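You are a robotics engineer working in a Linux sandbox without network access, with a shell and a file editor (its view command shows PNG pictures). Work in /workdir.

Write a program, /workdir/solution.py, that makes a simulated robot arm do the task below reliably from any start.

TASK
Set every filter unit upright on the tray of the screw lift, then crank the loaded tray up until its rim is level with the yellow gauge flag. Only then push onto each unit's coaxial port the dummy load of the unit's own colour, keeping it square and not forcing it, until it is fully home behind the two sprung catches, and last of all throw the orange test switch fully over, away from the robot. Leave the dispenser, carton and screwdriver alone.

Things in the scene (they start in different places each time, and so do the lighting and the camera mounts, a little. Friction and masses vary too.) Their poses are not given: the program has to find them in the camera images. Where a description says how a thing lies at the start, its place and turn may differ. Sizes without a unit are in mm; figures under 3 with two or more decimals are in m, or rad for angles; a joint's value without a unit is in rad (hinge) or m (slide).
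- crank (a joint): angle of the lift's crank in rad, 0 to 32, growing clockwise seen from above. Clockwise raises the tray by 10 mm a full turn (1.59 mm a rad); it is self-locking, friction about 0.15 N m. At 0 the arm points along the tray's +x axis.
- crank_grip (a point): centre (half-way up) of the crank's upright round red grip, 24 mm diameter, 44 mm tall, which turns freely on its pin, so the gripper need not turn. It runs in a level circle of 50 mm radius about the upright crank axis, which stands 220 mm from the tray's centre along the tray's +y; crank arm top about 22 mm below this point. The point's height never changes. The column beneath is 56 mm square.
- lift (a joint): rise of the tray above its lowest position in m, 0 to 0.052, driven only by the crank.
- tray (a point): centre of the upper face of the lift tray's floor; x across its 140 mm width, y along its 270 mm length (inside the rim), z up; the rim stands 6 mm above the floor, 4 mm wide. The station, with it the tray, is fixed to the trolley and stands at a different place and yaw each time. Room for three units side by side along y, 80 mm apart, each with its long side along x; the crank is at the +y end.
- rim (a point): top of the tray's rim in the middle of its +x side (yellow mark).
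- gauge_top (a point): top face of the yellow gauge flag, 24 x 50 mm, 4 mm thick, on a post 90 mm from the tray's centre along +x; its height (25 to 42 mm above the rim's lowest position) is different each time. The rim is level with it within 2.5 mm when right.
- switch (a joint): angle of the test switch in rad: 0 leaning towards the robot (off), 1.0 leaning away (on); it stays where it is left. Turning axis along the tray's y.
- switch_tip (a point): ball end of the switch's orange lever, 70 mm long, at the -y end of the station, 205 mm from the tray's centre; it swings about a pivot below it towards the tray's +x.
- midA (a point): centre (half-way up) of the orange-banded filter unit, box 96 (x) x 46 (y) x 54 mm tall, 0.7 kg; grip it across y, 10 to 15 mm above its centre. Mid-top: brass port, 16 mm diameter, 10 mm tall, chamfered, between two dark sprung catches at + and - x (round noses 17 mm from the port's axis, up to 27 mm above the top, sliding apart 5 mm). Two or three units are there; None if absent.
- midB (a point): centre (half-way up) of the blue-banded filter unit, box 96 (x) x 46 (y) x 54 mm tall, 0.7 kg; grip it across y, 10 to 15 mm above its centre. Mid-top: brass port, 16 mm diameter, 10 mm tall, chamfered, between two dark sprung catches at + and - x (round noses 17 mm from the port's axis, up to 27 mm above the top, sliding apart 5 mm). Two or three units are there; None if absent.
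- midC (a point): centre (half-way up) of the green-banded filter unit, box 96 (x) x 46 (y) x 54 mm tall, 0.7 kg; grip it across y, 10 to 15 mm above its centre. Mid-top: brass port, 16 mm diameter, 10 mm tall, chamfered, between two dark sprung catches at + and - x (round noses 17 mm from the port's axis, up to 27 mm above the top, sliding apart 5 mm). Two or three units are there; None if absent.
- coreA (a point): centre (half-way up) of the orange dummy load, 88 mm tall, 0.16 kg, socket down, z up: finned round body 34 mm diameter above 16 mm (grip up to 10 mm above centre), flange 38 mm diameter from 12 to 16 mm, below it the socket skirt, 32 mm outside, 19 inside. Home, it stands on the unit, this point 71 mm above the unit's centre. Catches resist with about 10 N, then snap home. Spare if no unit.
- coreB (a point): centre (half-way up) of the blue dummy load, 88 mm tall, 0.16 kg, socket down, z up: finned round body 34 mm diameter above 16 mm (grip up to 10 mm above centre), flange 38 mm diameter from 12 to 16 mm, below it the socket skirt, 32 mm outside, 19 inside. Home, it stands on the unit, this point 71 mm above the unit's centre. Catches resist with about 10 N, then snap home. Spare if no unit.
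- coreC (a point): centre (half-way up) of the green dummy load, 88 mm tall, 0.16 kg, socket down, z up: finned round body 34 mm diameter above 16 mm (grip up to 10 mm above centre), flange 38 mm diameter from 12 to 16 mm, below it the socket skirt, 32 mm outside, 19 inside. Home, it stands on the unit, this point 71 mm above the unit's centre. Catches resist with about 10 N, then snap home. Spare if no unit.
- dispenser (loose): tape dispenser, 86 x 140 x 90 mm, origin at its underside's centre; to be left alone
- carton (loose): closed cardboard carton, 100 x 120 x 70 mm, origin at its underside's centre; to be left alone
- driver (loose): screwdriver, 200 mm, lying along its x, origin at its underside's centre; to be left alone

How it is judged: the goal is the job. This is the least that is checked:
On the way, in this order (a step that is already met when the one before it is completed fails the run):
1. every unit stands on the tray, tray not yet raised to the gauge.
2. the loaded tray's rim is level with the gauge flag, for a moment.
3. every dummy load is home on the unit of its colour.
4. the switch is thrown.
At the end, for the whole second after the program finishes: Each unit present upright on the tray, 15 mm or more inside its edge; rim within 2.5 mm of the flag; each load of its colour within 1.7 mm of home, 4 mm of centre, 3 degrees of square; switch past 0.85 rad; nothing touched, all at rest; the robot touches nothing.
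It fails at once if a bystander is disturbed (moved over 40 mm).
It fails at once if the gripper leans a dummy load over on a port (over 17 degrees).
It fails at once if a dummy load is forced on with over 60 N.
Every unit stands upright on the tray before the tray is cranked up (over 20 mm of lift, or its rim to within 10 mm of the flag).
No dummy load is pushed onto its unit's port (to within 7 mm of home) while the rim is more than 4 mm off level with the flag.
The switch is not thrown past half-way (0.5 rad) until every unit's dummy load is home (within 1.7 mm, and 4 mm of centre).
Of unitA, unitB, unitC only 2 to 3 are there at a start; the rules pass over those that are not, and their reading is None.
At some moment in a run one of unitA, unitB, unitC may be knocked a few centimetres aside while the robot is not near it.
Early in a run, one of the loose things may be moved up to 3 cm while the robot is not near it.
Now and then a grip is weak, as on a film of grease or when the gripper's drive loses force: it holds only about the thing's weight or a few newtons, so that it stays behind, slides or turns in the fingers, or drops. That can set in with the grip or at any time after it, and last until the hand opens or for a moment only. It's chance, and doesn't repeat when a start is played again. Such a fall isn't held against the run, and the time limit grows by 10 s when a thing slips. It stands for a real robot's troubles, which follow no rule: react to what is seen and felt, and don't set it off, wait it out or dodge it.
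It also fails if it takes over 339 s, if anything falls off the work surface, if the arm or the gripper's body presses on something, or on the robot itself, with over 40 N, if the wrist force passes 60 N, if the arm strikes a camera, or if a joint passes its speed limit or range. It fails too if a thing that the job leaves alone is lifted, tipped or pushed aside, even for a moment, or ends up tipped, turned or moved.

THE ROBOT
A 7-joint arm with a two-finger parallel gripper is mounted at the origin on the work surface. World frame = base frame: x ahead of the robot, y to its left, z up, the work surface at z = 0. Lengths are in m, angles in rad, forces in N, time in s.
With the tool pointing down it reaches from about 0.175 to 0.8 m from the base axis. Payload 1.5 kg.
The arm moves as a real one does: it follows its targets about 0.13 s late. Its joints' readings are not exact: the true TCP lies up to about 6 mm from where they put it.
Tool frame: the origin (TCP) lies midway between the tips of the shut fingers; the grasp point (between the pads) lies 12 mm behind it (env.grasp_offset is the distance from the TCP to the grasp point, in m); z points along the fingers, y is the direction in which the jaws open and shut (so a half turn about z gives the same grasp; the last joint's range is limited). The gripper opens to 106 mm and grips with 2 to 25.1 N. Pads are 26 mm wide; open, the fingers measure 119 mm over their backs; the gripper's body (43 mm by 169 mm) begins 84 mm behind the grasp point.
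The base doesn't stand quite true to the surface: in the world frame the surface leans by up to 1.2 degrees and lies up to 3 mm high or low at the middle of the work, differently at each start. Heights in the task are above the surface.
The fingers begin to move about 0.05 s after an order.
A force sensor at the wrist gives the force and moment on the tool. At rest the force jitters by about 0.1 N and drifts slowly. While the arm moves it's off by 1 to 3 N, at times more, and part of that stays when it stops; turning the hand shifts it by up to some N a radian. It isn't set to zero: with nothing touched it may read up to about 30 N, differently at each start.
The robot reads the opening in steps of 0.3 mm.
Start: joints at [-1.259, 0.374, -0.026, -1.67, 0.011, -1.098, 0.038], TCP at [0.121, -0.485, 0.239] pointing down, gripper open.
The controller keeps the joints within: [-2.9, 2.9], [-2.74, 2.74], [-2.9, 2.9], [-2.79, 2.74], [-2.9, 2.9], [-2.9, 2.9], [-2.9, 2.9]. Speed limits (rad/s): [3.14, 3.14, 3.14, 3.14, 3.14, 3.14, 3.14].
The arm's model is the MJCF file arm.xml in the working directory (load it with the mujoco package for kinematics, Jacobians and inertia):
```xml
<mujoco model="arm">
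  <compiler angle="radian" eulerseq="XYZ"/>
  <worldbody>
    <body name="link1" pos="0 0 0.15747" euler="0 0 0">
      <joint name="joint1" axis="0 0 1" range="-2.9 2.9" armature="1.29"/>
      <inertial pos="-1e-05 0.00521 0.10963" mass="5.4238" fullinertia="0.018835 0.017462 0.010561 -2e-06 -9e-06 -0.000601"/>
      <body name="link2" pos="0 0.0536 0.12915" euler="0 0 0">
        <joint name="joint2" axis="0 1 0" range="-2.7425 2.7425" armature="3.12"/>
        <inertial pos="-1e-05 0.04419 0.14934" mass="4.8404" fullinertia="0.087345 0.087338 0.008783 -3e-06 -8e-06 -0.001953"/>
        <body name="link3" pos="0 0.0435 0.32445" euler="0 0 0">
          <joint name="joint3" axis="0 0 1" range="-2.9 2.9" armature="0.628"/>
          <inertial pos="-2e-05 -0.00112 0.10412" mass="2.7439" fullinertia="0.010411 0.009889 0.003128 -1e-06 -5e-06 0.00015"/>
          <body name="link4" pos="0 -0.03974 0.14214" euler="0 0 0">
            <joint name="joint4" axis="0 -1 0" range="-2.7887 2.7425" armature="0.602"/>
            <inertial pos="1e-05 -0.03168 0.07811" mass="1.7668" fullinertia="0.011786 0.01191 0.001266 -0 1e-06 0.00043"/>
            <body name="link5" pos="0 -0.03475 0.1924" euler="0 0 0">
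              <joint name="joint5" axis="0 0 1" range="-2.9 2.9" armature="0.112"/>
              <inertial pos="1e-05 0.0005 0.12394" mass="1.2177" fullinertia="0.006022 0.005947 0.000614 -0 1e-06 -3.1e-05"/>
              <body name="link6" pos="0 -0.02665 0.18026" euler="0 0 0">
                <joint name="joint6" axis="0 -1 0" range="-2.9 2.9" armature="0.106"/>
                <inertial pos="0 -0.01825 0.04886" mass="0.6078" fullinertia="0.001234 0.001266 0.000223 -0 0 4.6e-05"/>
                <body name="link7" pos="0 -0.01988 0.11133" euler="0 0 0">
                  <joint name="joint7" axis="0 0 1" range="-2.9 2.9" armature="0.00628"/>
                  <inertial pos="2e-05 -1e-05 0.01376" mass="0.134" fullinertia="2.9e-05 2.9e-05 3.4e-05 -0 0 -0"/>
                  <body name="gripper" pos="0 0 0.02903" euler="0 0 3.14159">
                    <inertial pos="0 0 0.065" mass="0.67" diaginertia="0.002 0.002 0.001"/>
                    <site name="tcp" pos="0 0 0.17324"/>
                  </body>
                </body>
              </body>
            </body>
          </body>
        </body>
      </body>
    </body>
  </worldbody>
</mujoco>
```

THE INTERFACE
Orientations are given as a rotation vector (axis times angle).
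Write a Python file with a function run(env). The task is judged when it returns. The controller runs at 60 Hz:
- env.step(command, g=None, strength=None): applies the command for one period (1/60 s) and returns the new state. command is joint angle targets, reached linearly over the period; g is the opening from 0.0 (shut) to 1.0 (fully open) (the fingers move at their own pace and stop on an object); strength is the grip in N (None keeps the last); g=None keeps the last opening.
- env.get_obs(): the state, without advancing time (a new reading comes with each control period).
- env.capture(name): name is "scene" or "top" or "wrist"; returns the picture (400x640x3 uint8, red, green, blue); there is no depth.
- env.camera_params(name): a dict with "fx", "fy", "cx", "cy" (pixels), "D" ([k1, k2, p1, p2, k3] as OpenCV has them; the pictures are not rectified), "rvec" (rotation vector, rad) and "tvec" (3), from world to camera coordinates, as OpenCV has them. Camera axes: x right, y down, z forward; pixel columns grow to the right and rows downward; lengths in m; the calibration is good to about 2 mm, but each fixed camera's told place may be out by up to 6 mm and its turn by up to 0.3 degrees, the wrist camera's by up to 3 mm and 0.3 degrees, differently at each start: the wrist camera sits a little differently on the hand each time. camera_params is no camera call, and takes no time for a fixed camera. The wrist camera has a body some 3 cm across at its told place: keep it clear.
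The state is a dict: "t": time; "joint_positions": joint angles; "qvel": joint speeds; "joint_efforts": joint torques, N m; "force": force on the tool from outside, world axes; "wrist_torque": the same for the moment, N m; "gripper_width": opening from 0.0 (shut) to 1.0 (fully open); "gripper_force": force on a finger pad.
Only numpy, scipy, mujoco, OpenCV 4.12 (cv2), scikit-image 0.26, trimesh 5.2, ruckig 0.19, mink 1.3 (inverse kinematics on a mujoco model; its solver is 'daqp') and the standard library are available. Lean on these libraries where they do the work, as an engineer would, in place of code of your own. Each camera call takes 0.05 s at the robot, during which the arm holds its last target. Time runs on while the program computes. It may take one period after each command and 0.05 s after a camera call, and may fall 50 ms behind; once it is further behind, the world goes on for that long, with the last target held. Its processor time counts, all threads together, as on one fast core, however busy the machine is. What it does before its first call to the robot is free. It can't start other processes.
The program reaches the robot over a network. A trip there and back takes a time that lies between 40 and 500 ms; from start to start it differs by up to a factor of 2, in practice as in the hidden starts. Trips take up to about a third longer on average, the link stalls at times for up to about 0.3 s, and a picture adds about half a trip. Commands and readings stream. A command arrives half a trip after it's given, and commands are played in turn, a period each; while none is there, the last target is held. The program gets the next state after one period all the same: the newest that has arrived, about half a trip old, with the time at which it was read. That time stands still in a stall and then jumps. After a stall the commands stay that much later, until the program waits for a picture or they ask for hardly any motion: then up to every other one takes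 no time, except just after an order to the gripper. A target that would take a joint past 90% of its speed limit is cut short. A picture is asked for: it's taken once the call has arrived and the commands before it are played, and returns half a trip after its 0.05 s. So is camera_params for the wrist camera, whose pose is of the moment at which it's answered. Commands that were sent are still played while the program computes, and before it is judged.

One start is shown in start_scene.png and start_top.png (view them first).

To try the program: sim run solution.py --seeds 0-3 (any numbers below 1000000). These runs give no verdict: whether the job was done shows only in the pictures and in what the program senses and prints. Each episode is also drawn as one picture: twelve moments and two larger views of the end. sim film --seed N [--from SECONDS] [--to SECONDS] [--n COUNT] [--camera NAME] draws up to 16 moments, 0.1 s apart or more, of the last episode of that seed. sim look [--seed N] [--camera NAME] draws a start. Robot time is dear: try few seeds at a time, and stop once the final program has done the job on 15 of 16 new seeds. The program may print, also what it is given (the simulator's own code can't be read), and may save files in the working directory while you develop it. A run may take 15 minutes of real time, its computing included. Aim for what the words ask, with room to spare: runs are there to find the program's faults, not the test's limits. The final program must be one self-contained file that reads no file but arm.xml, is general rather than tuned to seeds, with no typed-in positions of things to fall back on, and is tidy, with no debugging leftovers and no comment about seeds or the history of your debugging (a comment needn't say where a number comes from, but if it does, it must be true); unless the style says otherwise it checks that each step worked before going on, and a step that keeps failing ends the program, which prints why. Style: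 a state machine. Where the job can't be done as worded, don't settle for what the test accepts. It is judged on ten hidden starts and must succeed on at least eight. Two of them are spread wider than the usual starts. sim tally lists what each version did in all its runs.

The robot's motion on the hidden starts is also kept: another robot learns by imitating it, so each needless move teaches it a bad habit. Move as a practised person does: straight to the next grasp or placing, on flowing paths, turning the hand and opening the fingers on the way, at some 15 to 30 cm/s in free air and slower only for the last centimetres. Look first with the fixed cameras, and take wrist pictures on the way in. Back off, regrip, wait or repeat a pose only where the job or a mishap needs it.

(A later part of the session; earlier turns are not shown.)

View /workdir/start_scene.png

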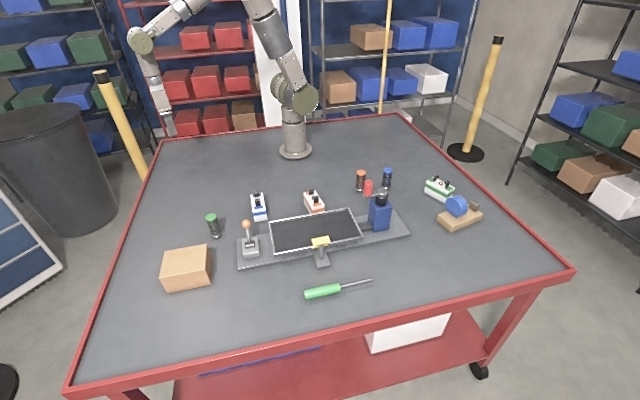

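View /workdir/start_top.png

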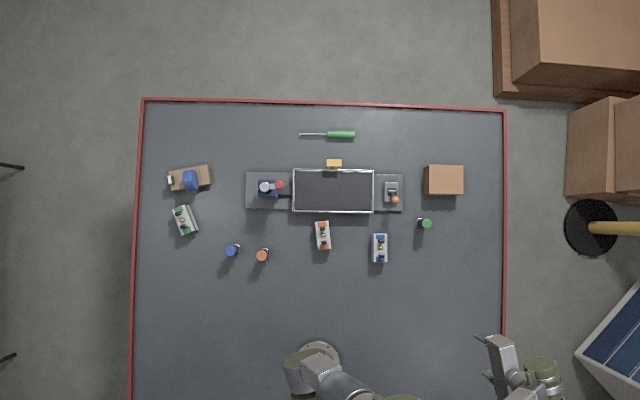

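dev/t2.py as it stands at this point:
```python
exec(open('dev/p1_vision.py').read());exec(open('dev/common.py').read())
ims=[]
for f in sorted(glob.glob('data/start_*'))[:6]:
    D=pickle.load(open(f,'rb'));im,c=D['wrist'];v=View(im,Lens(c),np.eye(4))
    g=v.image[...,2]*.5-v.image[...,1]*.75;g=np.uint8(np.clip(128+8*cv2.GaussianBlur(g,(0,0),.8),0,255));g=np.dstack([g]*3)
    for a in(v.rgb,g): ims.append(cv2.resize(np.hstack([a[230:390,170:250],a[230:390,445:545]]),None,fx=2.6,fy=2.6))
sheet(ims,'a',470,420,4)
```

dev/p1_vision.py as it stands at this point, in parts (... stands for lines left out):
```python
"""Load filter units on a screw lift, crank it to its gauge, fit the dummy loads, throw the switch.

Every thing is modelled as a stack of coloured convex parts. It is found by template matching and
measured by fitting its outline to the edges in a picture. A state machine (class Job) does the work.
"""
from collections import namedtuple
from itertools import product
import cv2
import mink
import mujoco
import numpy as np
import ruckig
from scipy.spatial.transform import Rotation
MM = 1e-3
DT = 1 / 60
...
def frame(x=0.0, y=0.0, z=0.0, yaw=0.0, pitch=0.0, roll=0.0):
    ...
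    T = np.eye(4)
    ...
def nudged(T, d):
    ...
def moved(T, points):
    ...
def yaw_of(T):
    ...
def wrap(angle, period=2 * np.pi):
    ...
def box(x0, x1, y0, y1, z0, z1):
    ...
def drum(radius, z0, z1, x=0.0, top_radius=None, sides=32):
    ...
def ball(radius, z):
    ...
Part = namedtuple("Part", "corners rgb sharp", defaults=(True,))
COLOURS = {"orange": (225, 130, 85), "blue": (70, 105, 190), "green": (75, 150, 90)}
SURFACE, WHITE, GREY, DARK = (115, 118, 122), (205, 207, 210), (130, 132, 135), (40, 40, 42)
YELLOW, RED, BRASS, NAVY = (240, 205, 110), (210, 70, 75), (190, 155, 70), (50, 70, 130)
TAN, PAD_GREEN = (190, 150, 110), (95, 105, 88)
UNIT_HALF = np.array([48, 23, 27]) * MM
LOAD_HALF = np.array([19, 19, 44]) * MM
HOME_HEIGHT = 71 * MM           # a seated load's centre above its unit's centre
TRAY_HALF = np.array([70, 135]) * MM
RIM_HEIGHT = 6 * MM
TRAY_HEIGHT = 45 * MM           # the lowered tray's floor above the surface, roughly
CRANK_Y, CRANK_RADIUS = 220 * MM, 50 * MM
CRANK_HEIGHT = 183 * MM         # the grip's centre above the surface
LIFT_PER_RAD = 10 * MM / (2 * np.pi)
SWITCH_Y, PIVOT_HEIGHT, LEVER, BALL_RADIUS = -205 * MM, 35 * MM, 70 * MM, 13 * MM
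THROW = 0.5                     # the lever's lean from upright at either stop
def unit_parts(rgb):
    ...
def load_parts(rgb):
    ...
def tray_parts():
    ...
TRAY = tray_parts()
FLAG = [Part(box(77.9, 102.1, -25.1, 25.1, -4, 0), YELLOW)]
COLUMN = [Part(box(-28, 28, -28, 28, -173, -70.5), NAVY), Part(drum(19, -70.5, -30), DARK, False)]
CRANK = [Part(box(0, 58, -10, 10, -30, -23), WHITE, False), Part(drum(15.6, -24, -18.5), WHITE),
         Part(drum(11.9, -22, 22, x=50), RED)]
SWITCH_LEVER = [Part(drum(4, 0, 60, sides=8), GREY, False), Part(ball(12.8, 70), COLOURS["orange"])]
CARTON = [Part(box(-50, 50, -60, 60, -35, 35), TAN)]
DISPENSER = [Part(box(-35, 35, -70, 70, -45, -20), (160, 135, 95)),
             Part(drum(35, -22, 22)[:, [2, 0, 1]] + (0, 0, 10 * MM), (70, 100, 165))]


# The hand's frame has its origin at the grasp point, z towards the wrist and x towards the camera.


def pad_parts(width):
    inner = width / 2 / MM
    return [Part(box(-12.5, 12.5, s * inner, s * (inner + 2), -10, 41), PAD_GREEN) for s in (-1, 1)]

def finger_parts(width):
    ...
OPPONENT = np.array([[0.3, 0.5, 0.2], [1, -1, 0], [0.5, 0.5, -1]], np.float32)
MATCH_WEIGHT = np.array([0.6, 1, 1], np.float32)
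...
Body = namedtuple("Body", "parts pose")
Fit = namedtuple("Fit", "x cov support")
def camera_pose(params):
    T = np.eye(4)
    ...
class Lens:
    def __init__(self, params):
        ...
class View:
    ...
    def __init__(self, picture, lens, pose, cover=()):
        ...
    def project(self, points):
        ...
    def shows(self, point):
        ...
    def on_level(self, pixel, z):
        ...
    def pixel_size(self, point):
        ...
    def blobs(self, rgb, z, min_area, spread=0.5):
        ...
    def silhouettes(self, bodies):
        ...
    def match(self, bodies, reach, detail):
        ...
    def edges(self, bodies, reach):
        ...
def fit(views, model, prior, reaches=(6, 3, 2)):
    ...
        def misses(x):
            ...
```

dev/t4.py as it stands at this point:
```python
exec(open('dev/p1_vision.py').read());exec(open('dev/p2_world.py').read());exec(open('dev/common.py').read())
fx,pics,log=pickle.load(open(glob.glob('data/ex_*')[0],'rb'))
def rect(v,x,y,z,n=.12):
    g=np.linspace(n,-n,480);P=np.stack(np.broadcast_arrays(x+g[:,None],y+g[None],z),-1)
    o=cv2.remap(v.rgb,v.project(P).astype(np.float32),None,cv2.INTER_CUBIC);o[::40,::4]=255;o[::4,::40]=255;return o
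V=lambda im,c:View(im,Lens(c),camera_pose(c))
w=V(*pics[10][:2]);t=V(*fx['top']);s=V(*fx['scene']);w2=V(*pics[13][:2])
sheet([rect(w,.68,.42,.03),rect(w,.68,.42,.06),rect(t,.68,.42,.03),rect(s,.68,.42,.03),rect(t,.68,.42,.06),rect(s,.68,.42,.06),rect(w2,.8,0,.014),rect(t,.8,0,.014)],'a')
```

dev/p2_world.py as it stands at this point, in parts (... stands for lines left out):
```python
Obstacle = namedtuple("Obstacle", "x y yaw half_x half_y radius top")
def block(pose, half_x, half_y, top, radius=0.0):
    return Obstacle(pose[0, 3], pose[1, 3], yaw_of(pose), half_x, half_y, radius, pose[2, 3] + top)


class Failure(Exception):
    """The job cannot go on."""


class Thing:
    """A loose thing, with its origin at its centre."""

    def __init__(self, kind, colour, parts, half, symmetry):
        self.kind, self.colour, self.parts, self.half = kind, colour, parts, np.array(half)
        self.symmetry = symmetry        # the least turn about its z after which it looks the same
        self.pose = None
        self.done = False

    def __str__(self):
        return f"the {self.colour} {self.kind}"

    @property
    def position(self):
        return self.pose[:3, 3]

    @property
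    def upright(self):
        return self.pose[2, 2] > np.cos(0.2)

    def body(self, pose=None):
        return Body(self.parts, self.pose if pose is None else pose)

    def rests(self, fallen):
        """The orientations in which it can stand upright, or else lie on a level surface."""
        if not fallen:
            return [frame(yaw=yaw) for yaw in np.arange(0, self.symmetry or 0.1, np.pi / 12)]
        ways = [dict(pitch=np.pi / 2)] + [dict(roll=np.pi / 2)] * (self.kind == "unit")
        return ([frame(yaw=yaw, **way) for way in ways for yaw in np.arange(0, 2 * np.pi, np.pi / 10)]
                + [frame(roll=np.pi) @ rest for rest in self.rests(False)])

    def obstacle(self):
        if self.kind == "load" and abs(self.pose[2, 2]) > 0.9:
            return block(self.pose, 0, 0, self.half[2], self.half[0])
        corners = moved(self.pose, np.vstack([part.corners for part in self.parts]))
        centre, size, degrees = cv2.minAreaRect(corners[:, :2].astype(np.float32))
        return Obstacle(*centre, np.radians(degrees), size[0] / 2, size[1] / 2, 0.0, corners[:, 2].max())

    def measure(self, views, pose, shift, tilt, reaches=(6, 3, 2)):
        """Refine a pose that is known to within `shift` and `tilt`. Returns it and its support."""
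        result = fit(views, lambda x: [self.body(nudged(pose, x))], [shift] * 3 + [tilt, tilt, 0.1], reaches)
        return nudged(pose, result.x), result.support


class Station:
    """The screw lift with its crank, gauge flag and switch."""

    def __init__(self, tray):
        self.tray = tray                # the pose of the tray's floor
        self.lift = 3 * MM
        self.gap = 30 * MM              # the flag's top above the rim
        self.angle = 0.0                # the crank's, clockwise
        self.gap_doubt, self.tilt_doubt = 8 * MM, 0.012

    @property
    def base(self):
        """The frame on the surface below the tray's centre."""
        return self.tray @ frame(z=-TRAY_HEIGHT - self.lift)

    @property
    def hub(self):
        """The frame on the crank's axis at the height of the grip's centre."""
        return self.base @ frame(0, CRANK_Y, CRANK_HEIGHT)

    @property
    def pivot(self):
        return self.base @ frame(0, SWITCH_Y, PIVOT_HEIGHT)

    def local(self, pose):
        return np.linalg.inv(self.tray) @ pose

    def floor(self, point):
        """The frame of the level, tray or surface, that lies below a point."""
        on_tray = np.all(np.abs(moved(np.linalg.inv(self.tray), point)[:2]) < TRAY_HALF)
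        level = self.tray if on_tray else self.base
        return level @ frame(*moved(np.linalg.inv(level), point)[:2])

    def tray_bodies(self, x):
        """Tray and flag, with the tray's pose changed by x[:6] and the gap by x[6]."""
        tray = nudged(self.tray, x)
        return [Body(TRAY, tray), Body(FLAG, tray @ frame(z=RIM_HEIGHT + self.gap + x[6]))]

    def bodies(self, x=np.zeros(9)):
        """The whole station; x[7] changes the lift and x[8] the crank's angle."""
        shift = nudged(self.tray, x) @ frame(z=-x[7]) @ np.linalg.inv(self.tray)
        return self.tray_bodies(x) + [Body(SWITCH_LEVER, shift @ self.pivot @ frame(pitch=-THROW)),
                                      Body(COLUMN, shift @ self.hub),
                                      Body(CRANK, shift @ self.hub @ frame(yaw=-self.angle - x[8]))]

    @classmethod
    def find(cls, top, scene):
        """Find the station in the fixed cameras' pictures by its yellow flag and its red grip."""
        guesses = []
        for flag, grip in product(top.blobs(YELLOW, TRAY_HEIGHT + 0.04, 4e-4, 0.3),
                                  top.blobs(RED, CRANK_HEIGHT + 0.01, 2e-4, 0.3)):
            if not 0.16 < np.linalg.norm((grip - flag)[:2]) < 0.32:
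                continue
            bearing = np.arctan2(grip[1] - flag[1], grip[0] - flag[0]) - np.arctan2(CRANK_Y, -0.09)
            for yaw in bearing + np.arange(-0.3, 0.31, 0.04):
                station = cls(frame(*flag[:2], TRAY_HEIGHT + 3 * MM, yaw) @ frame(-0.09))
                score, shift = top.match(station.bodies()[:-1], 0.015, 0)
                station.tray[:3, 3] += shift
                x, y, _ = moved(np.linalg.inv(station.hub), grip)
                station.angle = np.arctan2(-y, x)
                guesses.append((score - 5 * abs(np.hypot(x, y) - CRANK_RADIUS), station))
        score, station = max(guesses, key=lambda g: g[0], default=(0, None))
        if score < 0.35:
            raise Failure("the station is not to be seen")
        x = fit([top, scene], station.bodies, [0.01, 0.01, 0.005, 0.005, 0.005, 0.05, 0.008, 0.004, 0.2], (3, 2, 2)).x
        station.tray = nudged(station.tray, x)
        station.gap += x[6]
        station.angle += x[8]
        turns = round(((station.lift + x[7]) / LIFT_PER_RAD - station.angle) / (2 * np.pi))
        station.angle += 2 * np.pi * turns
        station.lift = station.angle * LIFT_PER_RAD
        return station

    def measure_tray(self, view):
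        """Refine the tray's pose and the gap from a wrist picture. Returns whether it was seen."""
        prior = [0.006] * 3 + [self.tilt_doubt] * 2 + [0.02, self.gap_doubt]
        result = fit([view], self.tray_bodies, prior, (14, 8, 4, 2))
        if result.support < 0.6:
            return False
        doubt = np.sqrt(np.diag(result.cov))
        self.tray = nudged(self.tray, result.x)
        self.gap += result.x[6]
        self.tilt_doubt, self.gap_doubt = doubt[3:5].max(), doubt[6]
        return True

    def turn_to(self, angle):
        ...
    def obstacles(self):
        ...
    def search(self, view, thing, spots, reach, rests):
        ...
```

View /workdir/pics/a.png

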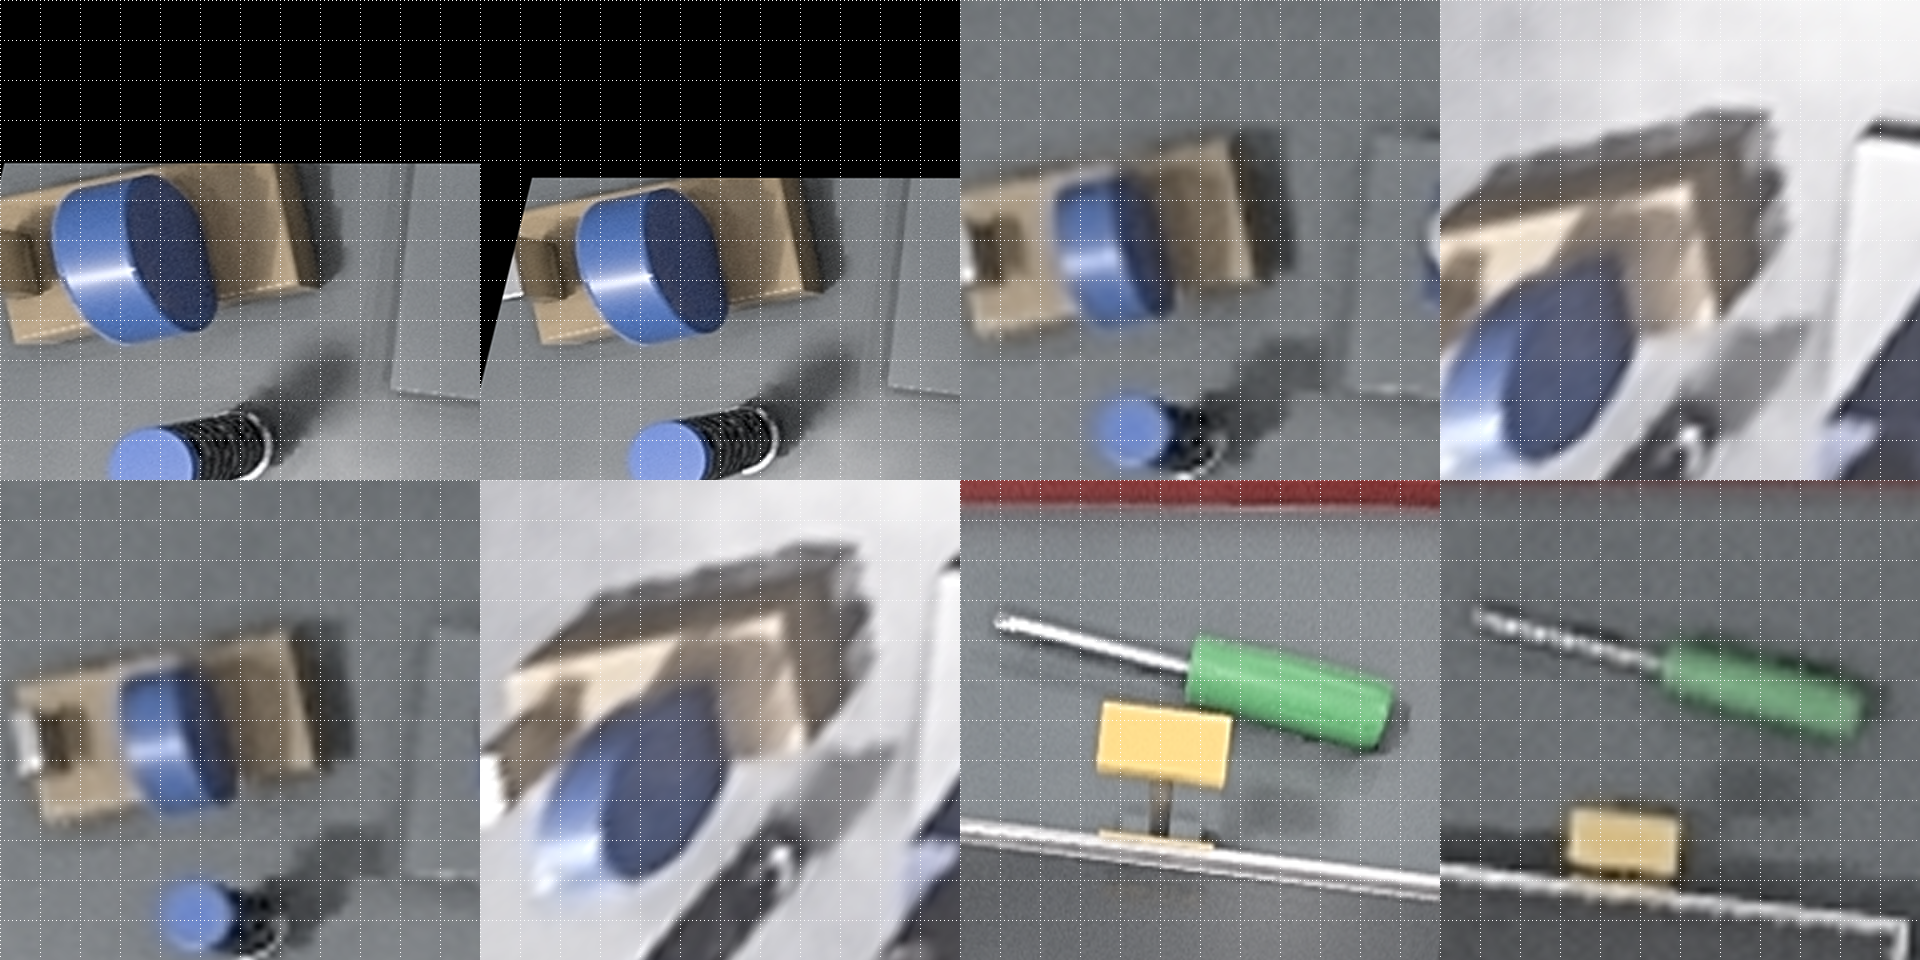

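```bash
cd /workdir; python - <<'E'
s=open('dev/p1_vision.py').read()
a=s.index("DISPENSER = ");b=s.index("# The hand's frame has")
s=s[:a]+'''DISPENSER = [Part(box(-35, 35, -70, 70, -45, -21), (160, 135, 95)),
             Part(drum(38, -15, 15)[:, [0, 2, 1]] + np.array([-6, 0, 7]) * MM, (70, 100, 165))]
DRIVER = [Part(drum(3.5, 0, 100, sides=8)[:, [2, 0, 1]], WHITE),
          Part(drum(13, -100, 0, sides=12)[:, [2, 0, 1]], (85, 165, 100))]

'''+s[b:]
open('dev/p1_vision.py','w').write(s)
s=open('dev/p2_world.py').read()
a=s.index("        x = fit([top, scene], station.bodies");b=s.index("    def measure_tray")
s=s[:a]+'''        x = fit([top], station.bodies, [0.01, 0.01, 1e-4, 1e-4, 1e-4, 0.05, 0.003, 0.2], (3, 2, 2)).x
        station.tray = nudged(station.tray, x)
        station.angle = wrap(station.angle + x[7] - 2.7) + 2.7
        station.lift = station.angle * LIFT_PER_RAD
        station.tray[2, 3] = TRAY_HEIGHT + station.lift
        return station

    def sight_gap(self, scene):
        """The gap as the fixed oblique camera sees it, and the shift that lays the tray on its picture."""
        prior = [0.008, 0.008, 0.003, 0.005, 0.005, 0.02, 0.01]
        shift = scene.match(self.tray_bodies(np.zeros(7)), 0.02, 0)[1]
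        result = fit([scene], lambda x: self.tray_bodies(x + np.r_[shift, 0, 0, 0, 0]), prior, (4, 3, 2, 2))
        return self.gap + result.x[6], shift + result.x[:3]

'''+s[b:]
s=s.replace('def find(cls, top, scene):','def find(cls, top):').replace("in the fixed cameras' pictures by","in the overhead picture by")
a=s.index("    def bodies(self, x=");b=s.index("    @classmethod")
s=s[:a]+'''    def bodies(self, x=np.zeros(8)):
        """The whole station, with the crank's angle changed by x[7]."""
        shift = nudged(self.tray, x) @ np.linalg.inv(self.tray)
        return self.tray_bodies(x) + [Body(SWITCH_LEVER, shift @ self.pivot @ frame(pitch=-THROW)),
                                      Body(COLUMN, shift @ self.hub),
                                      Body(CRANK, shift @ self.hub @ frame(yaw=-self.angle - x[7]))]

'''+s[b:]
s=s.replace('''    def __init__(self, kind, colour, parts, half, symmetry):
        self.kind, self.colour, self.parts, self.half = kind, colour, parts, np.array(half)
''','''    def __init__(self, kind, colour, parts, half, symmetry):
        self.kind, self.colour, self.parts, self.half = kind, colour, parts, np.array(half)
        self.rgb = COLOURS.get(colour, TAN)
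''')
s=s.replace('''    def obstacle(self):
''','''    def covers(self, point, margin):
        return bool(np.all(np.abs(moved(np.linalg.inv(self.pose), point)[:2]) < self.half[:2] + margin))

    def obstacle(self):
''')
open('dev/p2_world.py','w').write(s)
E
cat > dev/p3_arm.py <<'E'


# ---------------------------------------------------------------------------------- motion

# A hand pose is the vector (x, y, z, yaw, pitch, roll) of the hand's frame; all angles zero is fingers down.

FULL_OPENING = 106 * MM
SPEED, RISE_SPEED, TURN_SPEED = 0.27, 0.2, 1.4
TURN_LENGTH = SPEED / TURN_SPEED    # the travel that takes as long as a turn of one radian
MARGIN = 22 * MM                    # kept from everything while travelling
YAW_RANGE = 2.65                    # the last joint's reach to either side of the arm's bearing


def hand_pose(T, near_yaw):
    roll, pitch, yaw = Rotation.from_matrix(T[:3, :3]).as_euler("xyz")
    return np.r_[T[:3, 3], near_yaw + wrap(yaw - near_yaw), pitch, roll]


def raised(pose, height):
    return pose + np.array([0, 0, height, 0, 0, 0])


def ramp(distance, speed, acceleration=0.9):
    """Progress from 0 to 1, period by period, of a jerk-limited move."""
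    if abs(distance) < 1e-5:
        return np.ones(1)
    move, trajectory = ruckig.InputParameter(1), ruckig.Trajectory(1)
    move.target_position = [abs(distance)]
    move.max_velocity, move.max_acceleration, move.max_jerk = [speed], [acceleration], [6 * acceleration]
    ruckig.Ruckig(1).calculate(move, trajectory)
    times = np.linspace(0, trajectory.duration, int(np.ceil(trajectory.duration / DT)) + 1)[1:]
    return np.array([trajectory.at_time(t)[0][0] for t in times]) / abs(distance)


def stroke(change, speed=SPEED):
    """The offsets, period by period, of a straight move by a change of pose."""
    length = max(np.linalg.norm(change[:3]), np.linalg.norm(change[3:]) * TURN_LENGTH)
    return ramp(length, speed)[:, None] * change


def blend(start, strokes, overlaps):
    """Add strokes up to one path, each setting off some periods before the one ahead of it ends."""
    begins = [0]
    for ahead, overlap in zip(strokes, overlaps):
        begins.append(begins[-1] + max(len(ahead) - int(overlap), 0))
    path = np.tile(start, (max(b + len(s) for b, s in zip(begins, strokes)), 1))
    for begin, offsets in zip(begins, strokes):
        path[begin:begin + len(offsets)] += offsets
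        path[begin + len(offsets):] += offsets[-1]
    return path


def ease_in(start, goal, last, speed):
    """A straight path whose `last` stretch is taken at a low speed."""
    change = goal - start
    share = min(1.0, last / max(np.linalg.norm(change[:3]), 1e-6))
    return blend(start, [stroke(change * (1 - share), RISE_SPEED), stroke(change * share, speed)], [10])


def lattice(x, y, z):
    return np.array(list(product(x, y, z)), float) * MM


def hull_points(width, camera, held=None):
    """Points on the outside of the hand, and of the thing it holds, in the hand's frame."""
    back = width / 2 / MM + 6.5
    points = [lattice((-13, 0, 13), (-back, 6.5 - back, back - 6.5, back), (-12, 20)),
              lattice((-13, 13), (-back - 26, -back, back, back + 26), (70,)),
              lattice((-22, 0, 22), np.linspace(-85, 85, 11), (84,)),
              lattice((-16, 0, 16), (-16, 0, 16), (-16,)) + camera,
              drum(48, 150, 150, sides=12)[:12]]
    if held:
        thing, pose = held
        if thing.kind == "load":
            points.append(moved(pose, drum(19, -44, 44, sides=8)))
        else:
            points.append(moved(pose, lattice(np.linspace(-48, 48, 6), (-23, 0, 23), (-27, 27))))
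    return np.vstack(points)


def clearances(poses, points, obstacles):
    """The distance from the hand's points to each obstacle, for each pose."""
    poses, o = np.atleast_2d(poses), Obstacle(*np.float32(obstacles).T)
    turns = Rotation.from_euler("xyz", poses[:, :2:-1]).as_matrix()
    p = np.float32(points @ turns.transpose(0, 2, 1) + poses[:, None, :3])[..., None]
    dx, dy, c, s = p[:, :, 0] - o.x, p[:, :, 1] - o.y, np.cos(o.yaw), np.sin(o.yaw)
    x, y = np.abs(c * dx + s * dy) - o.half_x, np.abs(c * dy - s * dx) - o.half_y
    beside = np.sqrt(np.maximum(x, 0) ** 2 + np.maximum(y, 0) ** 2) + np.minimum(np.maximum(x, y), 0) - o.radius
    return np.maximum(beside, p[:, :, 2] - o.top).min(axis=1)


def route(start, goal, points, obstacles):
    """The quickest of a family of arched paths that keeps clear of the obstacles."""
    change = goal - start
    level = change * (1, 1, 0, 1, 1, 1)
    span = np.linalg.norm(change[:2])
    middle = (start + goal)[:2] / 2
    obstacles = [o for o in obstacles if np.hypot(o.x - middle[0], o.y - middle[1])
                 < span / 2 + np.hypot(o.half_x, o.half_y) + 0.2]
    at_ends = clearances([start, goal], points, obstacles)

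    def shortfall(path):
        poses = path[np.linspace(0, len(path) - 1, 30).astype(int)]
        wanted = MARGIN
        for end, clear in zip((start, goal), at_ends):
            away = np.linalg.norm((poses - end) * (1, 1, 0, 0.05, 0.05, 0.05), axis=1)
            wanted = np.minimum(wanted, clear + 0.25 * away[:, None])
        return np.max(wanted - clearances(poses, points, obstacles))

    side = np.array([change[1], -change[0], 0, 0, 0, 0]) / max(span, 1e-6)
    side *= -np.sign(side[:2] @ middle)
    crossings = []
    for bow in (0, 0.06, 0.12):
        if not bow or (span > 2 * bow and np.linalg.norm(middle + bow * side[:2]) > 0.3):
            length = max(np.hypot(span, 2.6 * bow), np.linalg.norm(change[3:]) * TURN_LENGTH)
            s = ramp(length, SPEED)[:, None]
            crossings.append(s * level + 4 * s * (1 - s) * bow * side)
    options = [(0, [stroke(change)], [])]
    for extra in (0, 0.02, 0.04, 0.06, 0.085, 0.11, 0.14, 0.18, 0.23):
        height = max(start[2], goal[2]) + extra
        up, down = (stroke(raised(np.zeros(6), dz), RISE_SPEED) for dz in (height - start[2], goal[2] - height))
        for across, (lead, lag) in product(crossings, ((1, 1), (0.55, 1), (1, 0.55), (0.55, 0.55), (0.25, 0.25))):
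            overlaps = [min(lead * len(up), len(across)), min(lag * len(down), len(across))]
            cost = (len(up) + len(across) + len(down) - sum(overlaps)) * DT + 6 * extra
            options.append((cost, [up, across, down], overlaps))
    best = (np.inf, None)
    for _, strokes, overlaps in sorted(options, key=lambda option: option[0]):
        path = blend(start, strokes, overlaps)
        best = min(best, (shortfall(path), path), key=lambda b: b[0])
        if best[0] < 1.5 * MM:
            break
    return best[1]


class Arm:
    """Plays paths of hand poses, works the fingers and takes pictures."""

    def __init__(self, env):
        self.env, self.state = env, env.get_obs()
        model = mujoco.MjModel.from_xml_path("arm.xml")
        self.target, self.sensed = mink.Configuration(model), mink.Configuration(model)
        self.target.update(self.state["joint_positions"])
        self.reach_task = mink.FrameTask("tcp", "site", position_cost=1.0, orientation_cost=0.5)
        self.elbow_task = mink.PostureTask(model, cost=[0, 0, 0.02, 0, 0, 0, 0], gain=0.01)
        self.elbow_task.set_target(np.zeros(model.nq))
        self.limits = [mink.ConfigurationLimit(model, min_distance_from_limits=0.05),
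                       mink.VelocityLimit(model, {model.joint(j).name: 2.5 for j in range(model.njnt)})]
        self.tool = frame(z=-env.grasp_offset, roll=np.pi)
        self.pose = hand_pose(self.hand, 0.0)
        self.opening, self.strength = FULL_OPENING, 25.0
        params = {name: env.camera_params(name) for name in ("top", "scene", "wrist")}
        self.lenses = {name: Lens(p) for name, p in params.items()}
        self.cameras = {name: camera_pose(p) for name, p in params.items()}
        self.mount = np.linalg.inv(self.hand) @ self.cameras["wrist"]

    @property
    def hand(self):
        """The hand's frame according to the joints' readings."""
        self.sensed.update(self.state["joint_positions"])
        return self.sensed.get_transform_frame_to_world("tcp", "site").as_matrix() @ np.linalg.inv(self.tool)

    @property
    def width(self):
        return self.state["gripper_width"] * FULL_OPENING

    @property
    def force(self):
        return self.state["force"]

    def step(self, pose):
        self.pose = pose
        self.reach_task.set_target(mink.SE3.from_matrix(frame(*pose) @ self.tool))
        velocity = mink.solve_ik(self.target, [self.reach_task, self.elbow_task], DT, "daqp", 1e-5,
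                                 limits=self.limits)
        self.target.integrate_inplace(velocity, DT)
        self.state = self.env.step(self.target.q, self.opening / FULL_OPENING, self.strength)

    def hold(self, periods):
        for _ in range(periods):
            self.step(self.pose)

    def play(self, path, alarm=None, opening=None):
        """Follow a path, setting the fingers on the way. On an alarm, brake along it and return False."""
        for i, pose in enumerate(path):
            if opening is not None and i >= len(path) // 2:
                self.opening = opening
            self.step(pose)
            if alarm and alarm():
                for at in i + np.cumsum(np.linspace(1, 0, 12)):
                    self.step(np.array([np.interp(at, np.arange(len(path)), c) for c in path.T]))
                return False
        return True

    def press(self, path, direction, limit):
        """Follow a path until something resists along `direction` with `limit` newtons, and stop there.

        Returns whether that happened.
        """
        rest = self.force
        for pose in np.vstack([path, np.tile(path[-1], (12, 1))]):
            self.step(pose)
            if (rest - self.force) @ direction > limit:
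                self.step(np.r_[self.hand[:3, 3], pose[3:]])
                return True
        return False

    def close(self, strength):
        """Shut the fingers until they stand still. Returns the width they hold."""
        self.opening, self.strength = 0.0, strength
        start, widths = self.width, []
        for _ in range(90):
            self.hold(1)
            widths.append(self.width)
            begun = self.width < start - MM or len(widths) > 45
            if begun and len(widths) > 4 and widths[-5] - widths[-1] < 0.4 * MM and self.state["gripper_force"] > 1:
                break
        return self.width

    def release(self, play=6 * MM):
        """Open by `play` on either side, and wait until the fingers have let go."""
        start = self.width
        self.opening = min(start + 2 * play, FULL_OPENING)
        for _ in range(60):
            self.hold(1)
            if self.width > (start + self.opening) / 2 - MM:
                break

    def look(self, name):
        """Take a picture; for the wrist camera, once the arm has caught up with its target."""
        if name != "wrist":
            return View(self.env.capture(name), self.lenses[name], self.cameras[name])
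        self.hold(8)
        picture = self.env.capture(name)
        self.state = self.env.get_obs()
        hand = self.hand
        return View(picture, self.lenses[name], hand @ self.mount, [Body(finger_parts(self.width), hand)])

    def calibrate_camera(self):
        """Correct the wrist camera's place on the hand by where it sees the finger pads."""
        view = View(self.env.capture("wrist"), self.lenses["wrist"], self.mount)
        result = fit([view], lambda x: [Body(pad_parts(self.width), frame(*x))], [2 * MM] * 3, (8, 5, 3, 3))
        if result.support > 0.35 and np.linalg.norm(result.x) < 5 * MM:
            self.mount = frame(*-result.x) @ self.mount
E
cat > dev/p4_job.py <<'E'


# ---------------------------------------------------------------------------------- the job

UNIT_GRIP, LOAD_GRIP, CRANK_GRIP = 12.5 * MM, 5 * MM, 2 * MM    # grasp point above the thing's centre
FINGER_PLAY = 9 * MM            # between each pad and a thing that is about to be gripped
# Places along the tray, set towards its -y end so that the hand's body clears the crank's grip.
SLOTS = {2: (-0.055, 0.030), 3: (-0.086, -0.014, 0.058)}
TRIES = 4


class Job:
    """The state machine. Each state is a method that returns the next one, or None at the end."""

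    def __init__(self, env):
        self.arm = Arm(env)
        self.station = None
        self.units, self.loads, self.bystanders = {}, {}, []
        self.slots = {}
        self.thing = None           # the thing being dealt with
        self.in_hand = None         # its pose in the hand's frame while it is held
        self.held_width = 0.0
        self.levelled = False
        self.tries = {}

    def run(self):
        state = self.survey
        while state:
            state = state()

    # -- helpers

    def attempt(self, step):
        self.tries[step] = self.tries.get(step, 0) + 1
        if self.tries[step] > TRIES:
            raise Failure(f"could not {step} in {TRIES} tries")

    @property
    def things(self):
        return [*self.units.values(), *self.loads.values(), *self.bystanders]

    def obstacles(self, without=None):
        surface = block(self.station.floor(np.r_[self.arm.pose[:2] / 2, 0]), 2, 2, 0)
        return [surface] + self.station.obstacles() + [t.obstacle() for t in self.things if t is not without]

    def hull(self, width):
        held = None if self.in_hand is None else (self.thing, self.in_hand)
        return hull_points(width, self.arm.mount[:3, 3], held)

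    def lost_hold(self):
        return self.in_hand is not None and self.arm.width < self.held_width - 4 * MM

    def path_to(self, goal, opening=0.0):
        held = None if self.in_hand is None else self.thing
        width = self.arm.width if held else self.arm.opening
        points = np.vstack([self.hull(width), self.hull(opening)[:32]]) if opening else self.hull(width)
        return route(self.arm.pose, goal, points, self.obstacles(held))

    def travel(self, goal, opening=None):
        """Move through free air. Returns False if the held thing is lost on the way."""
        return self.arm.play(self.path_to(goal), self.lost_hold, opening)

    def yaws(self, yaw, point, period):
        """The turns of a yaw by a period that the last joint can reach over a point."""
        bearing = np.arctan2(point[1], point[0])
        turns = bearing + wrap(yaw - bearing, period) + period * np.arange(-12, 13)
        return turns[np.abs(turns - bearing) < YAW_RANGE]

    def plan_grasp(self, thing):
        """The best (pose, opening, clearance) for gripping an upright thing."""
        unit = thing.kind == "unit"
        centre = thing.pose @ frame(z=UNIT_GRIP if unit else LOAD_GRIP)
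        onward = yaw_of(self.station.tray)
        poses, costs = [], []
        for yaw in self.yaws(yaw_of(centre) if unit else onward, thing.position, np.pi if unit else np.pi / 12):
            for pitch in (0, -0.18, -0.35) if unit else (0,):
                poses.append(hand_pose(centre @ frame(yaw=yaw - yaw_of(centre), pitch=pitch), yaw))
                costs.append(0.1 * abs(yaw - onward) + 0.1 * abs(yaw - self.arm.pose[3]) + abs(pitch))
        options = []
        others = self.obstacles(thing)[3:]
        for play in (FINGER_PLAY, 4 * MM):
            opening = (46 if unit else 34) * MM + 2 * play
            clear = clearances(poses, self.hull(opening), others).min(axis=1)
            cost = costs + 40 * np.maximum(0.02 - clear, 0) + 300 * np.maximum(0.005 - clear, 0) + 0.5 * (play < FINGER_PLAY)
            options += [(c, pose, opening, room) for c, pose, room in zip(cost, poses, clear)]
        return min(options, key=lambda option: option[0])[1:]

    def find_near(self, view, thing, reach):
        """Measure an upright thing in a wrist picture within reach of where it was. Returns whether it is there."""
        turn = frame(yaw=yaw_of(thing.pose))
        for rests in ([turn], [turn @ rest for rest in thing.rests(False)]):
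            score, pose = self.station.search(view, thing, [thing.position], reach, rests)
            if score > 0.4:
                pose = self.station.search(view, thing, [pose[:3, 3]], 0.01, [frame(yaw=yaw_of(pose))])[1]
                pose, support = thing.measure([view], pose, 5 * MM, self.station.tilt_doubt, (10, 6, 3, 2))
                note('find_near', thing, score, support, (pose[:3, 3] - thing.position) * 1e3, pose[:3, 3] * 1e3, view=(view, [thing.body(pose)]))
                if support > 0.55:
                    thing.pose = pose
                    return True
        return False

    def measure_held(self, view):
        """Measure how the thing sits in the hand. Returns whether it was seen there."""
        hand = self.arm.hand
        pose = hand @ self.in_hand
        pose, support = self.thing.measure([view], pose, 4 * MM, 0.03, (12, 8, 4, 2))
        before = self.in_hand
        if support > 0.5:
            self.in_hand = np.linalg.inv(hand) @ pose
        note('held', support, hand_pose(self.in_hand, 0) * 1e3, view=(view, [self.thing.body(pose)]))
        view.cover.append(self.thing.body(hand @ self.in_hand))
        return support > 0.5

    def hand_for(self, pose):
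        """The hand pose that brings the held thing to a pose."""
        return hand_pose(pose @ np.linalg.inv(self.in_hand), yaw_of(self.station.tray))

    def let_go(self):
        self.thing.pose = self.arm.hand @ self.in_hand
        self.in_hand = None
        self.arm.release()

    # -- states

    def survey(self):
        """Find everything with the fixed cameras."""
        top, scene = self.arm.look("top"), self.arm.look("scene")
        self.arm.calibrate_camera()
        station = self.station = Station.find(top)
        station.gap = station.sight_gap(scene)[0]
        fixtures = [station.hub[:3, 3], station.pivot[:3, 3], (station.tray @ frame(0.09))[:3, 3]]
        candidates = [(Thing("carton", "tan", CARTON, (0.05, 0.06, 0.035), np.pi), 0.6, 3e-3),
                      (Thing("dispenser", "blue", DISPENSER, (0.043, 0.07, 0.045), 2 * np.pi), 0.55, 1.3e-3),
                      (Thing("screwdriver", "green", DRIVER, (0.1, 0.013, 0.013), 2 * np.pi), 0.7, 1.3e-3)]
        candidates += [(Thing("unit", c, unit_parts(rgb), UNIT_HALF, np.pi), 0.58, 1e-4) for c, rgb in COLOURS.items()]
        candidates += [(Thing("load", c, load_parts(rgb), LOAD_HALF, 0), 0.5, 3e-4) for c, rgb in COLOURS.items()]
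        for thing, threshold, area in candidates:
            spots = [p for p in top.blobs(thing.rgb, 2 * thing.half[2], area)
                     if 0.15 < np.hypot(p[0], p[1]) < 1.0 and p[0] > 0
                     and all(np.linalg.norm((p - f)[:2]) > 0.06 for f in fixtures)
                     and not any(t.covers(p, 0.006) for t in self.things)]
            score, thing.pose = station.search(top, thing, spots, max(thing.half[0], 0.015) * 0.9, thing.rests(False))
            note('survey', thing, len(spots), score)
            if score > threshold:
                thing.pose = thing.measure([top], thing.pose, 3 * MM, 1e-4, (2, 2))[0]
                if thing.kind in ("unit", "load"):
                    (self.units if thing.kind == "unit" else self.loads)[thing.colour] = thing
                else:
                    self.bystanders.append(thing)
        note('survey', station.gap, station.angle, view=(top, station.bodies() + [t.body() for t in self.things]))
        if len(self.units) < 2 or not set(self.units) <= set(self.loads):
            self.attempt("find the units and their dummy loads")
            self.units, self.loads, self.bystanders = {}, {}, []
            return self.survey
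        in_row = sorted(self.units, key=lambda c: station.local(self.units[c].pose)[1, 3])
        self.slots = dict(zip(in_row, SLOTS[len(in_row)]))
        return self.choose

    def choose(self):
        """Decide what is next."""
        waiting = [unit for unit in self.units.values() if not unit.done]
        if not waiting:
            if not self.levelled:
                return self.take_crank
            waiting = [self.loads[c] for c in self.units if not self.loads[c].done]
        if not waiting:
            return self.throw_switch
        self.thing = min(waiting, key=lambda t: np.linalg.norm(t.position - self.arm.pose[:3])
                         + (self.plan_grasp(t)[2] < 5 * MM))
        return self.pick

    def pick(self):
        """Go to the thing, measure it on the way in, and grip it."""
        thing, arm = self.thing, self.arm
        self.attempt(f"pick up {thing}")
        grasp, opening, _ = self.plan_grasp(thing)
        self.travel(raised(grasp, 0.075), opening)
        if not self.find_near(arm.look("wrist"), thing, 0.06):
            raise Failure("lost")
        grasp, arm.opening, room = self.plan_grasp(thing)
        note('grasp', grasp, room)
        arm.play(self.path_to(grasp))
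        arm.hold(4)
        self.held_width = arm.close(25.0)
        note('width', self.held_width * 1e3)
        self.in_hand = np.linalg.inv(arm.hand) @ thing.pose
        self.in_hand[1, 3] = 0
        return self.set_unit if thing.kind == "unit" else self.fit_load

    def set_unit(self):
        """Carry the unit over its slot, measure the tray and the unit in the hand, and set it down."""
        arm, station, unit = self.arm, self.station, self.thing
        turn = np.pi * (self.in_hand[0, 0] < 0)
        slot = frame(0, self.slots[unit.colour], UNIT_HALF[2], turn)
        if not self.travel(raised(self.hand_for(station.tray @ slot), 0.04)):
            raise Failure("dropped")
        view = arm.look("wrist")
        self.measure_held(view)
        view.cover += [u.body() for u in self.units.values() if u.done]
        ok = station.measure_tray(view)
        note('tray', ok, hand_pose(station.tray, 0) * 1e3, station.gap * 1e3, station.gap_doubt * 1e3, view=(view, station.tray_bodies(np.zeros(7))))
        goal = self.hand_for(station.tray @ slot)
        touched = arm.press(ease_in(arm.pose, raised(goal, -2 * MM), 5 * MM, 0.015), np.array([0, 0, -1]), 5.0)
        note('placed', touched, (arm.hand[:3, 3] - goal[:3]) * 1e3)
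        self.let_go()
        unit.done = True
        return self.choose

    def take_crank(self):
        """Measure the crank on the way in and grip it."""
        arm, station = self.arm, self.station
        self.attempt("crank the tray up to the flag")
        hub = station.hub
        yaw = np.arctan2(hub[1, 3], hub[0, 3])
        pitch = -np.clip((np.hypot(*hub[:2, 3]) - 0.67) / 0.3, 0, 0.4)

        def grip(angle):
            return np.r_[(hub @ frame(yaw=-angle) @ frame(CRANK_RADIUS, 0, CRANK_GRIP))[:3, 3], yaw, pitch, 0]

        over = grip(station.angle)
        over[:2] = (over[:2] + hub[:2, 3]) / 2 - 0.02 * np.array([np.cos(yaw), np.sin(yaw)])
        self.travel(raised(over, 0.06), 24 * MM + 2 * FINGER_PLAY)
        view = arm.look("wrist")

        def crank(x):
            return [Body(COLUMN, nudged(hub, x)), Body(CRANK, nudged(hub, x) @ frame(yaw=-station.angle - x[6]))]

        hub = nudged(hub, np.r_[view.match(crank(np.zeros(7)), 0.015, 1.5 * MM)[1], 0, 0, 0])
        result = fit([view], crank, [0.004, 0.004, 0.005, 0.002, 0.002, 0.01, 0.15], (12, 8, 4, 2))
        note('crank', result.support, result.x * 1e3, (nudged(hub, result.x) - station.hub)[:3, 3] * 1e3, view=(view, crank(result.x)))
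        hub = nudged(hub, result.x)
        station.angle += result.x[6]
        arm.play(route(arm.pose, grip(station.angle), self.hull(arm.opening), self.obstacles()))
        arm.hold(4)
        note('width', arm.close(20.0) * 1e3)
        turn = station.gap / LIFT_PER_RAD
        angles = station.angle + turn * ramp(turn * CRANK_RADIUS, 0.16, 0.4)
        note('turn', station.angle, turn, hub[:3, 3])
        arm.play([grip(a) for a in angles])
        rise = station.turn_to(angles[-1])
        for unit in self.units.values():
            unit.pose[:3, 3] += rise * station.tray[:3, 2]
        arm.hold(6)
        arm.release()
        scene = arm.look("scene")
        scene.cover = [u.body() for u in self.units.values()]
        note('scene gap', station.sight_gap(scene)[0] * 1e3, view=(scene, station.tray_bodies(np.r_[station.sight_gap(scene)[1], 0, 0, 0, 0])))
        self.levelled = True
        return self.choose

    def fit_load(self):
        """Carry the load to its unit, measure both, and push it home."""
        arm, load = self.arm, self.thing
        unit = self.units[load.colour]

        def seat():
            home = unit.pose @ frame(z=HOME_HEIGHT)
            onward = yaw_of(self.station.tray)
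            return self.hand_for(home @ frame(yaw=onward + yaw_of(self.in_hand) - yaw_of(home)))

        ahead = self.station.tray[:3, 0]
        if not self.travel(raised(seat(), 0.05) - np.r_[0.045 * ahead, 0, 0, 0]):
            raise Failure("dropped")
        view = arm.look("wrist")
        self.measure_held(view)
        if not self.find_near(view, unit, 0.05):
            raise Failure("lost")
        goal = seat()
        up = np.r_[unit.pose[:3, 2], 0, 0, 0]
        above = goal + 0.04 * up
        path = blend(arm.pose, [stroke(above - arm.pose), stroke(-0.024 * up, 0.06), stroke(-0.018 * up, 0.02)], [12, 8])
        note('push', goal)
        touched = arm.press(path, -up[:3], 22.0)
        note('seated', touched, (arm.hand[:3, 3] - goal[:3]) * 1e3)
        view = arm.look("wrist")
        self.measure_held(view)
        note('home', np.linalg.inv(unit.pose) @ (arm.hand @ self.in_hand)[:, 3] * 1e3)
        self.let_go()
        load.done = True
        return self.choose

    def throw_switch(self):
        """Push the lever over with the back of the shut fingers, following its arc."""
        arm, station = self.arm, self.station
        self.attempt("throw the switch")
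        pivot = station.pivot
        yaw = yaw_of(pivot) - np.pi / 2

        def behind(lean, gap=0.0):
            tip = frame(LEVER * np.sin(lean) - BALL_RADIUS - 4.5 * MM - gap, 0, LEVER * np.cos(lean) + 3 * MM)
            return np.r_[(pivot @ tip)[:3, 3], yaw, 0, 0]

        def lever(x):
            return [Body(SWITCH_LEVER, nudged(pivot, np.r_[x[:3], 0, 0, 0]) @ frame(pitch=lean + x[3]))]

        self.travel(raised(behind(-THROW, 0.022), 0.045), 0.0)
        view, lean = arm.look("wrist"), -THROW
        pivot = nudged(pivot, np.r_[view.match(lever(np.zeros(4)), 0.015, MM)[1], 0, 0, 0])
        result = fit([view], lever, [0.004, 0.004, 0.003, 1e-4])
        note('switch', result.support, (nudged(pivot, np.r_[result.x[:3], 0, 0, 0]) - station.pivot)[:3, 3] * 1e3, view=(view, lever(result.x)))
        pivot = nudged(pivot, np.r_[result.x[:3], 0, 0, 0])
        start = behind(-THROW, 0.008)
        near_end = THROW - 0.08
        arc = np.array([behind(a) for a in -THROW - 0.13 + (near_end + THROW + 0.13) * ramp(0.075, 0.09)])
        start = arc[0]
        path = blend(arm.pose, [stroke(start - arm.pose), arc - start, stroke(behind(THROW + 0.05) - arc[-1], 0.015)], [8, 8])
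        touched = arm.press(path, pivot[:3, 0], 10.0)
        note('thrown', touched, (arm.hand[:3, 3] - behind(THROW)[:3]) * 1e3)
        arm.play(blend(arm.pose, [stroke(np.r_[-0.025 * pivot[:3, 0], 0, 0, 0]), stroke(raised(np.zeros(6), 0.05))], [20]))
        view, lean = arm.look("wrist"), THROW
        result = fit([view], lever, [0.001, 0.001, 0.001, 0.3], (15, 8, 4, 2))
        note('lever', result.support, result.x, view=(view, lever(result.x)))
        return None


def run(env):
    cv2.setNumThreads(1)
    try:
        Job(env).run()
    except Failure as failure:
        print(f"Stopped: {failure}.")
E
cat > dev/tail.py <<'E'


import pickle as _pk, time as _tm, os as _os, traceback as _tb
np.set_printoptions(precision=2, suppress=True, linewidth=200)
_L = []; _T = [0.0]; _V = []
def note(*a, view=None):
    print('%5.1f' % _T[0], *[('%.3f' % x if isinstance(x, float) else x) for x in a])
    if view: _V.append((_T[0], a[0], view[0], list(view[0].cover), view[1]))
class _Env:
    def __init__(s, e): s.e = e; s.grasp_offset = e.grasp_offset
    def _c(s, n, *a):
        r = getattr(s.e, n)(*a); _L.append((n, a, r))
        if n in ('step', 'get_obs'): _T[0] = r['t']
        return r
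    def step(s, *a): return s._c('step', *a)
    def get_obs(s): return s._c('get_obs')
    def capture(s, n): return s._c('capture', n)
    def camera_params(s, n): return s._c('camera_params', n)
_run = run
def run(env):
    try: _run(_Env(env))
    except Exception: print(_tb.format_exc()[-1200:])
    if not hasattr(env, 'replay'):
        key = '%08d' % (abs(_L[0][2]['force'][0]) * 1e6)
        print('log', key); _pk.dump(_L, open('data/run_%s.pkl' % key, 'wb'))
E
cat > dev/build.sh <<'E'
cd /workdir; cat dev/p1_vision.py dev/p2_world.py dev/p3_arm.py dev/p4_job.py > dev/full.py; cat dev/full.py dev/tail.py > dev/try.py
grep -v '^ *note(' dev/full.py > solution.py
E
cat > dev/replay.py <<'E'
import sys
exec(open('dev/try.py').read());exec(open('dev/common.py').read())
LOG=pickle.load(open('data/run_%s.pkl'%sys.argv[1],'rb'))
class End(BaseException):pass
class R:
    replay=1;grasp_offset=.0115;i=0;last=None
    def nx(s,n,*a):
        if n in('step',) and s.i<len(LOG) and LOG[s.i][0]!='step': return s.last
        while s.i<len(LOG) and not(LOG[s.i][0]==n and (n in('step','get_obs') or LOG[s.i][1]==a)): s.i+=1
        if s.i>=len(LOG): raise End
        r=LOG[s.i][2];s.i+=1
        if n in('step','get_obs'): s.last=r
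        return r
    def step(s,*a): return s.nx('step')
    def get_obs(s): return s.nx('get_obs')
    def capture(s,n): return s.nx('capture',n)
    def camera_params(s,n): return s.nx('camera_params',n)
try: run(R())
except End: print('end of log')
ims=[];lo,hi=(float(sys.argv[2]),float(sys.argv[3])) if len(sys.argv)>2 else (0,999)
for t,n,v,c,b in _V:
    if lo<=t<=hi:
        v.cover=c;o=overlay(v,b,None,40);cv2.putText(o,'%.1f %s'%(t,n),(2,14),0,.5,(255,255,0),1);ims.append(o)
sheet(ims,'r',400,400,5)
E
cat > dev/t5.py <<'E'
exec(open('dev/try.py').read());exec(open('dev/common.py').read())
import time
for f in sorted(glob.glob('data/start_*')):
    D=pickle.load(open(f,'rb'))
    class E:
        grasp_offset=.0115
        def get_obs(s):return D['obs']
        def capture(s,n):return D[n][0]
        def camera_params(s,n):return D[n][1]
    j=Job(E());t=time.time();j.survey();t1=time.time();j.choose();g=j.plan_grasp(j.thing);p=j.path_to(raised(g[0],.075));print(t1-t,time.time()-t1,len(p),[j.plan_grasp(u)[0][3:5] for u in j.units.values()])
E
sh dev/build.sh; python dev/t5.py | tr '\n' '|' | sed 's/  0.0 survey//g; s/\]|/]\n/g; s/the //g'
```

```text
 tan carton 1 0.912| blue dispenser 3 0.649| green screwdriver 2 0.835| orange unit 4 0.719| blue unit 3 0.596| green unit 3 0.656| orange load 2 0.890| blue load 2 0.836| green load 1 0.804| 0.024 2.555|0.7975623607635498 0.008664131164550781 112 [array([ 0.04, -0.  ]), array([-0.37, -0.18]), array([-0.1, -0. ])]
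 tan carton 1 0.882| blue dispenser 2 0.514| green screwdriver 2 0.811| orange unit 5 0.747| blue unit 4 0.771| green unit 3 0.505| orange load 3 0.867| blue load 2 0.880| green load 3 0.725| 0.030 1.337|0.7733192443847656 0.006588459014892578 113 [array([ 0.2, -0. ]), array([-0., -0.])]
 tan carton 1 0.837| blue dispenser 3 0.515| green screwdriver 1 0.758| orange unit 6 0.605| blue unit 4 0.697| green unit 3 0.664| orange load 4 0.892| blue load 3 0.872| green load 1 0.658| 0.028 1.358|1.001847505569458 0.006581783294677734 137 [array([ 0.17, -0.  ]), array([ 0.48, -0.  ]), array([ 0.06, -0.  ])]
 tan carton 1 0.879| blue dispenser 3 0.723| green screwdriver 1 0.723| orange unit 4 0.714| blue unit 3 0.770| green unit 1 0.311| orange load 2 0.889| blue load 2 0.847| green load 1 0.801| 0.030 0.980|0.9190163612365723 0.00579071044921875 162 [array([-0.09,  0.  ]), array([-0.22,  0.  ])]
 tan carton 1 0.853| blue dispenser 3 0.697| green screwdriver 1 0.768| orange unit 2 0.481| blue unit 3 0.662| green unit 3 0.724| orange load 2 0.895| blue load 2 0.870| green load 1 0.750| 0.030 0.005|0.8588223457336426 0.0059359073638916016 100 [array([-0.36,  0.  ]), array([0.04, 0.  ])]
 tan carton 1 0.833| blue dispenser 3 0.592| green screwdriver 1 0.795| orange unit 3 0.615| blue unit 3 0.749| green unit 3 0.687| orange load 1 0.886| blue load 2 0.676| green load 1 0.789| 0.025 1.335|0.8537077903747559 0.007695436477661133 97 [array([ 0., -0.]), array([-0.24, -0.  ]), array([ 0.36, -0.  ])]
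 tan carton 1 0.838| blue dispenser 3 0.791| green screwdriver 1 0.685| orange unit 4 0.721| blue unit 3 0.687| green unit 4 0.710| orange load 2 0.899| blue load 2 0.866| green load 2 0.794| 0.028 1.281|0.7941584587097168 0.006834983825683594 118 [array([ 0.45, -0.  ]), array([ 0.44, -0.  ]), array([-0.01, -0.  ])]
 tan carton 1 0.845| blue dispenser 3 0.678| green screwdriver 2 0.632| orange unit 5 0.795| blue unit 4 0.667| green unit 4 0.725| orange load 2 0.887| blue load 2 0.867| green load 2 0.753| 0.030 0.811|0.7500391006469727 0.007848739624023438 115 [array([ 0.29, -0.  ]), array([-0.32, -0.  ]), array([0.02, 0.  ])]
```

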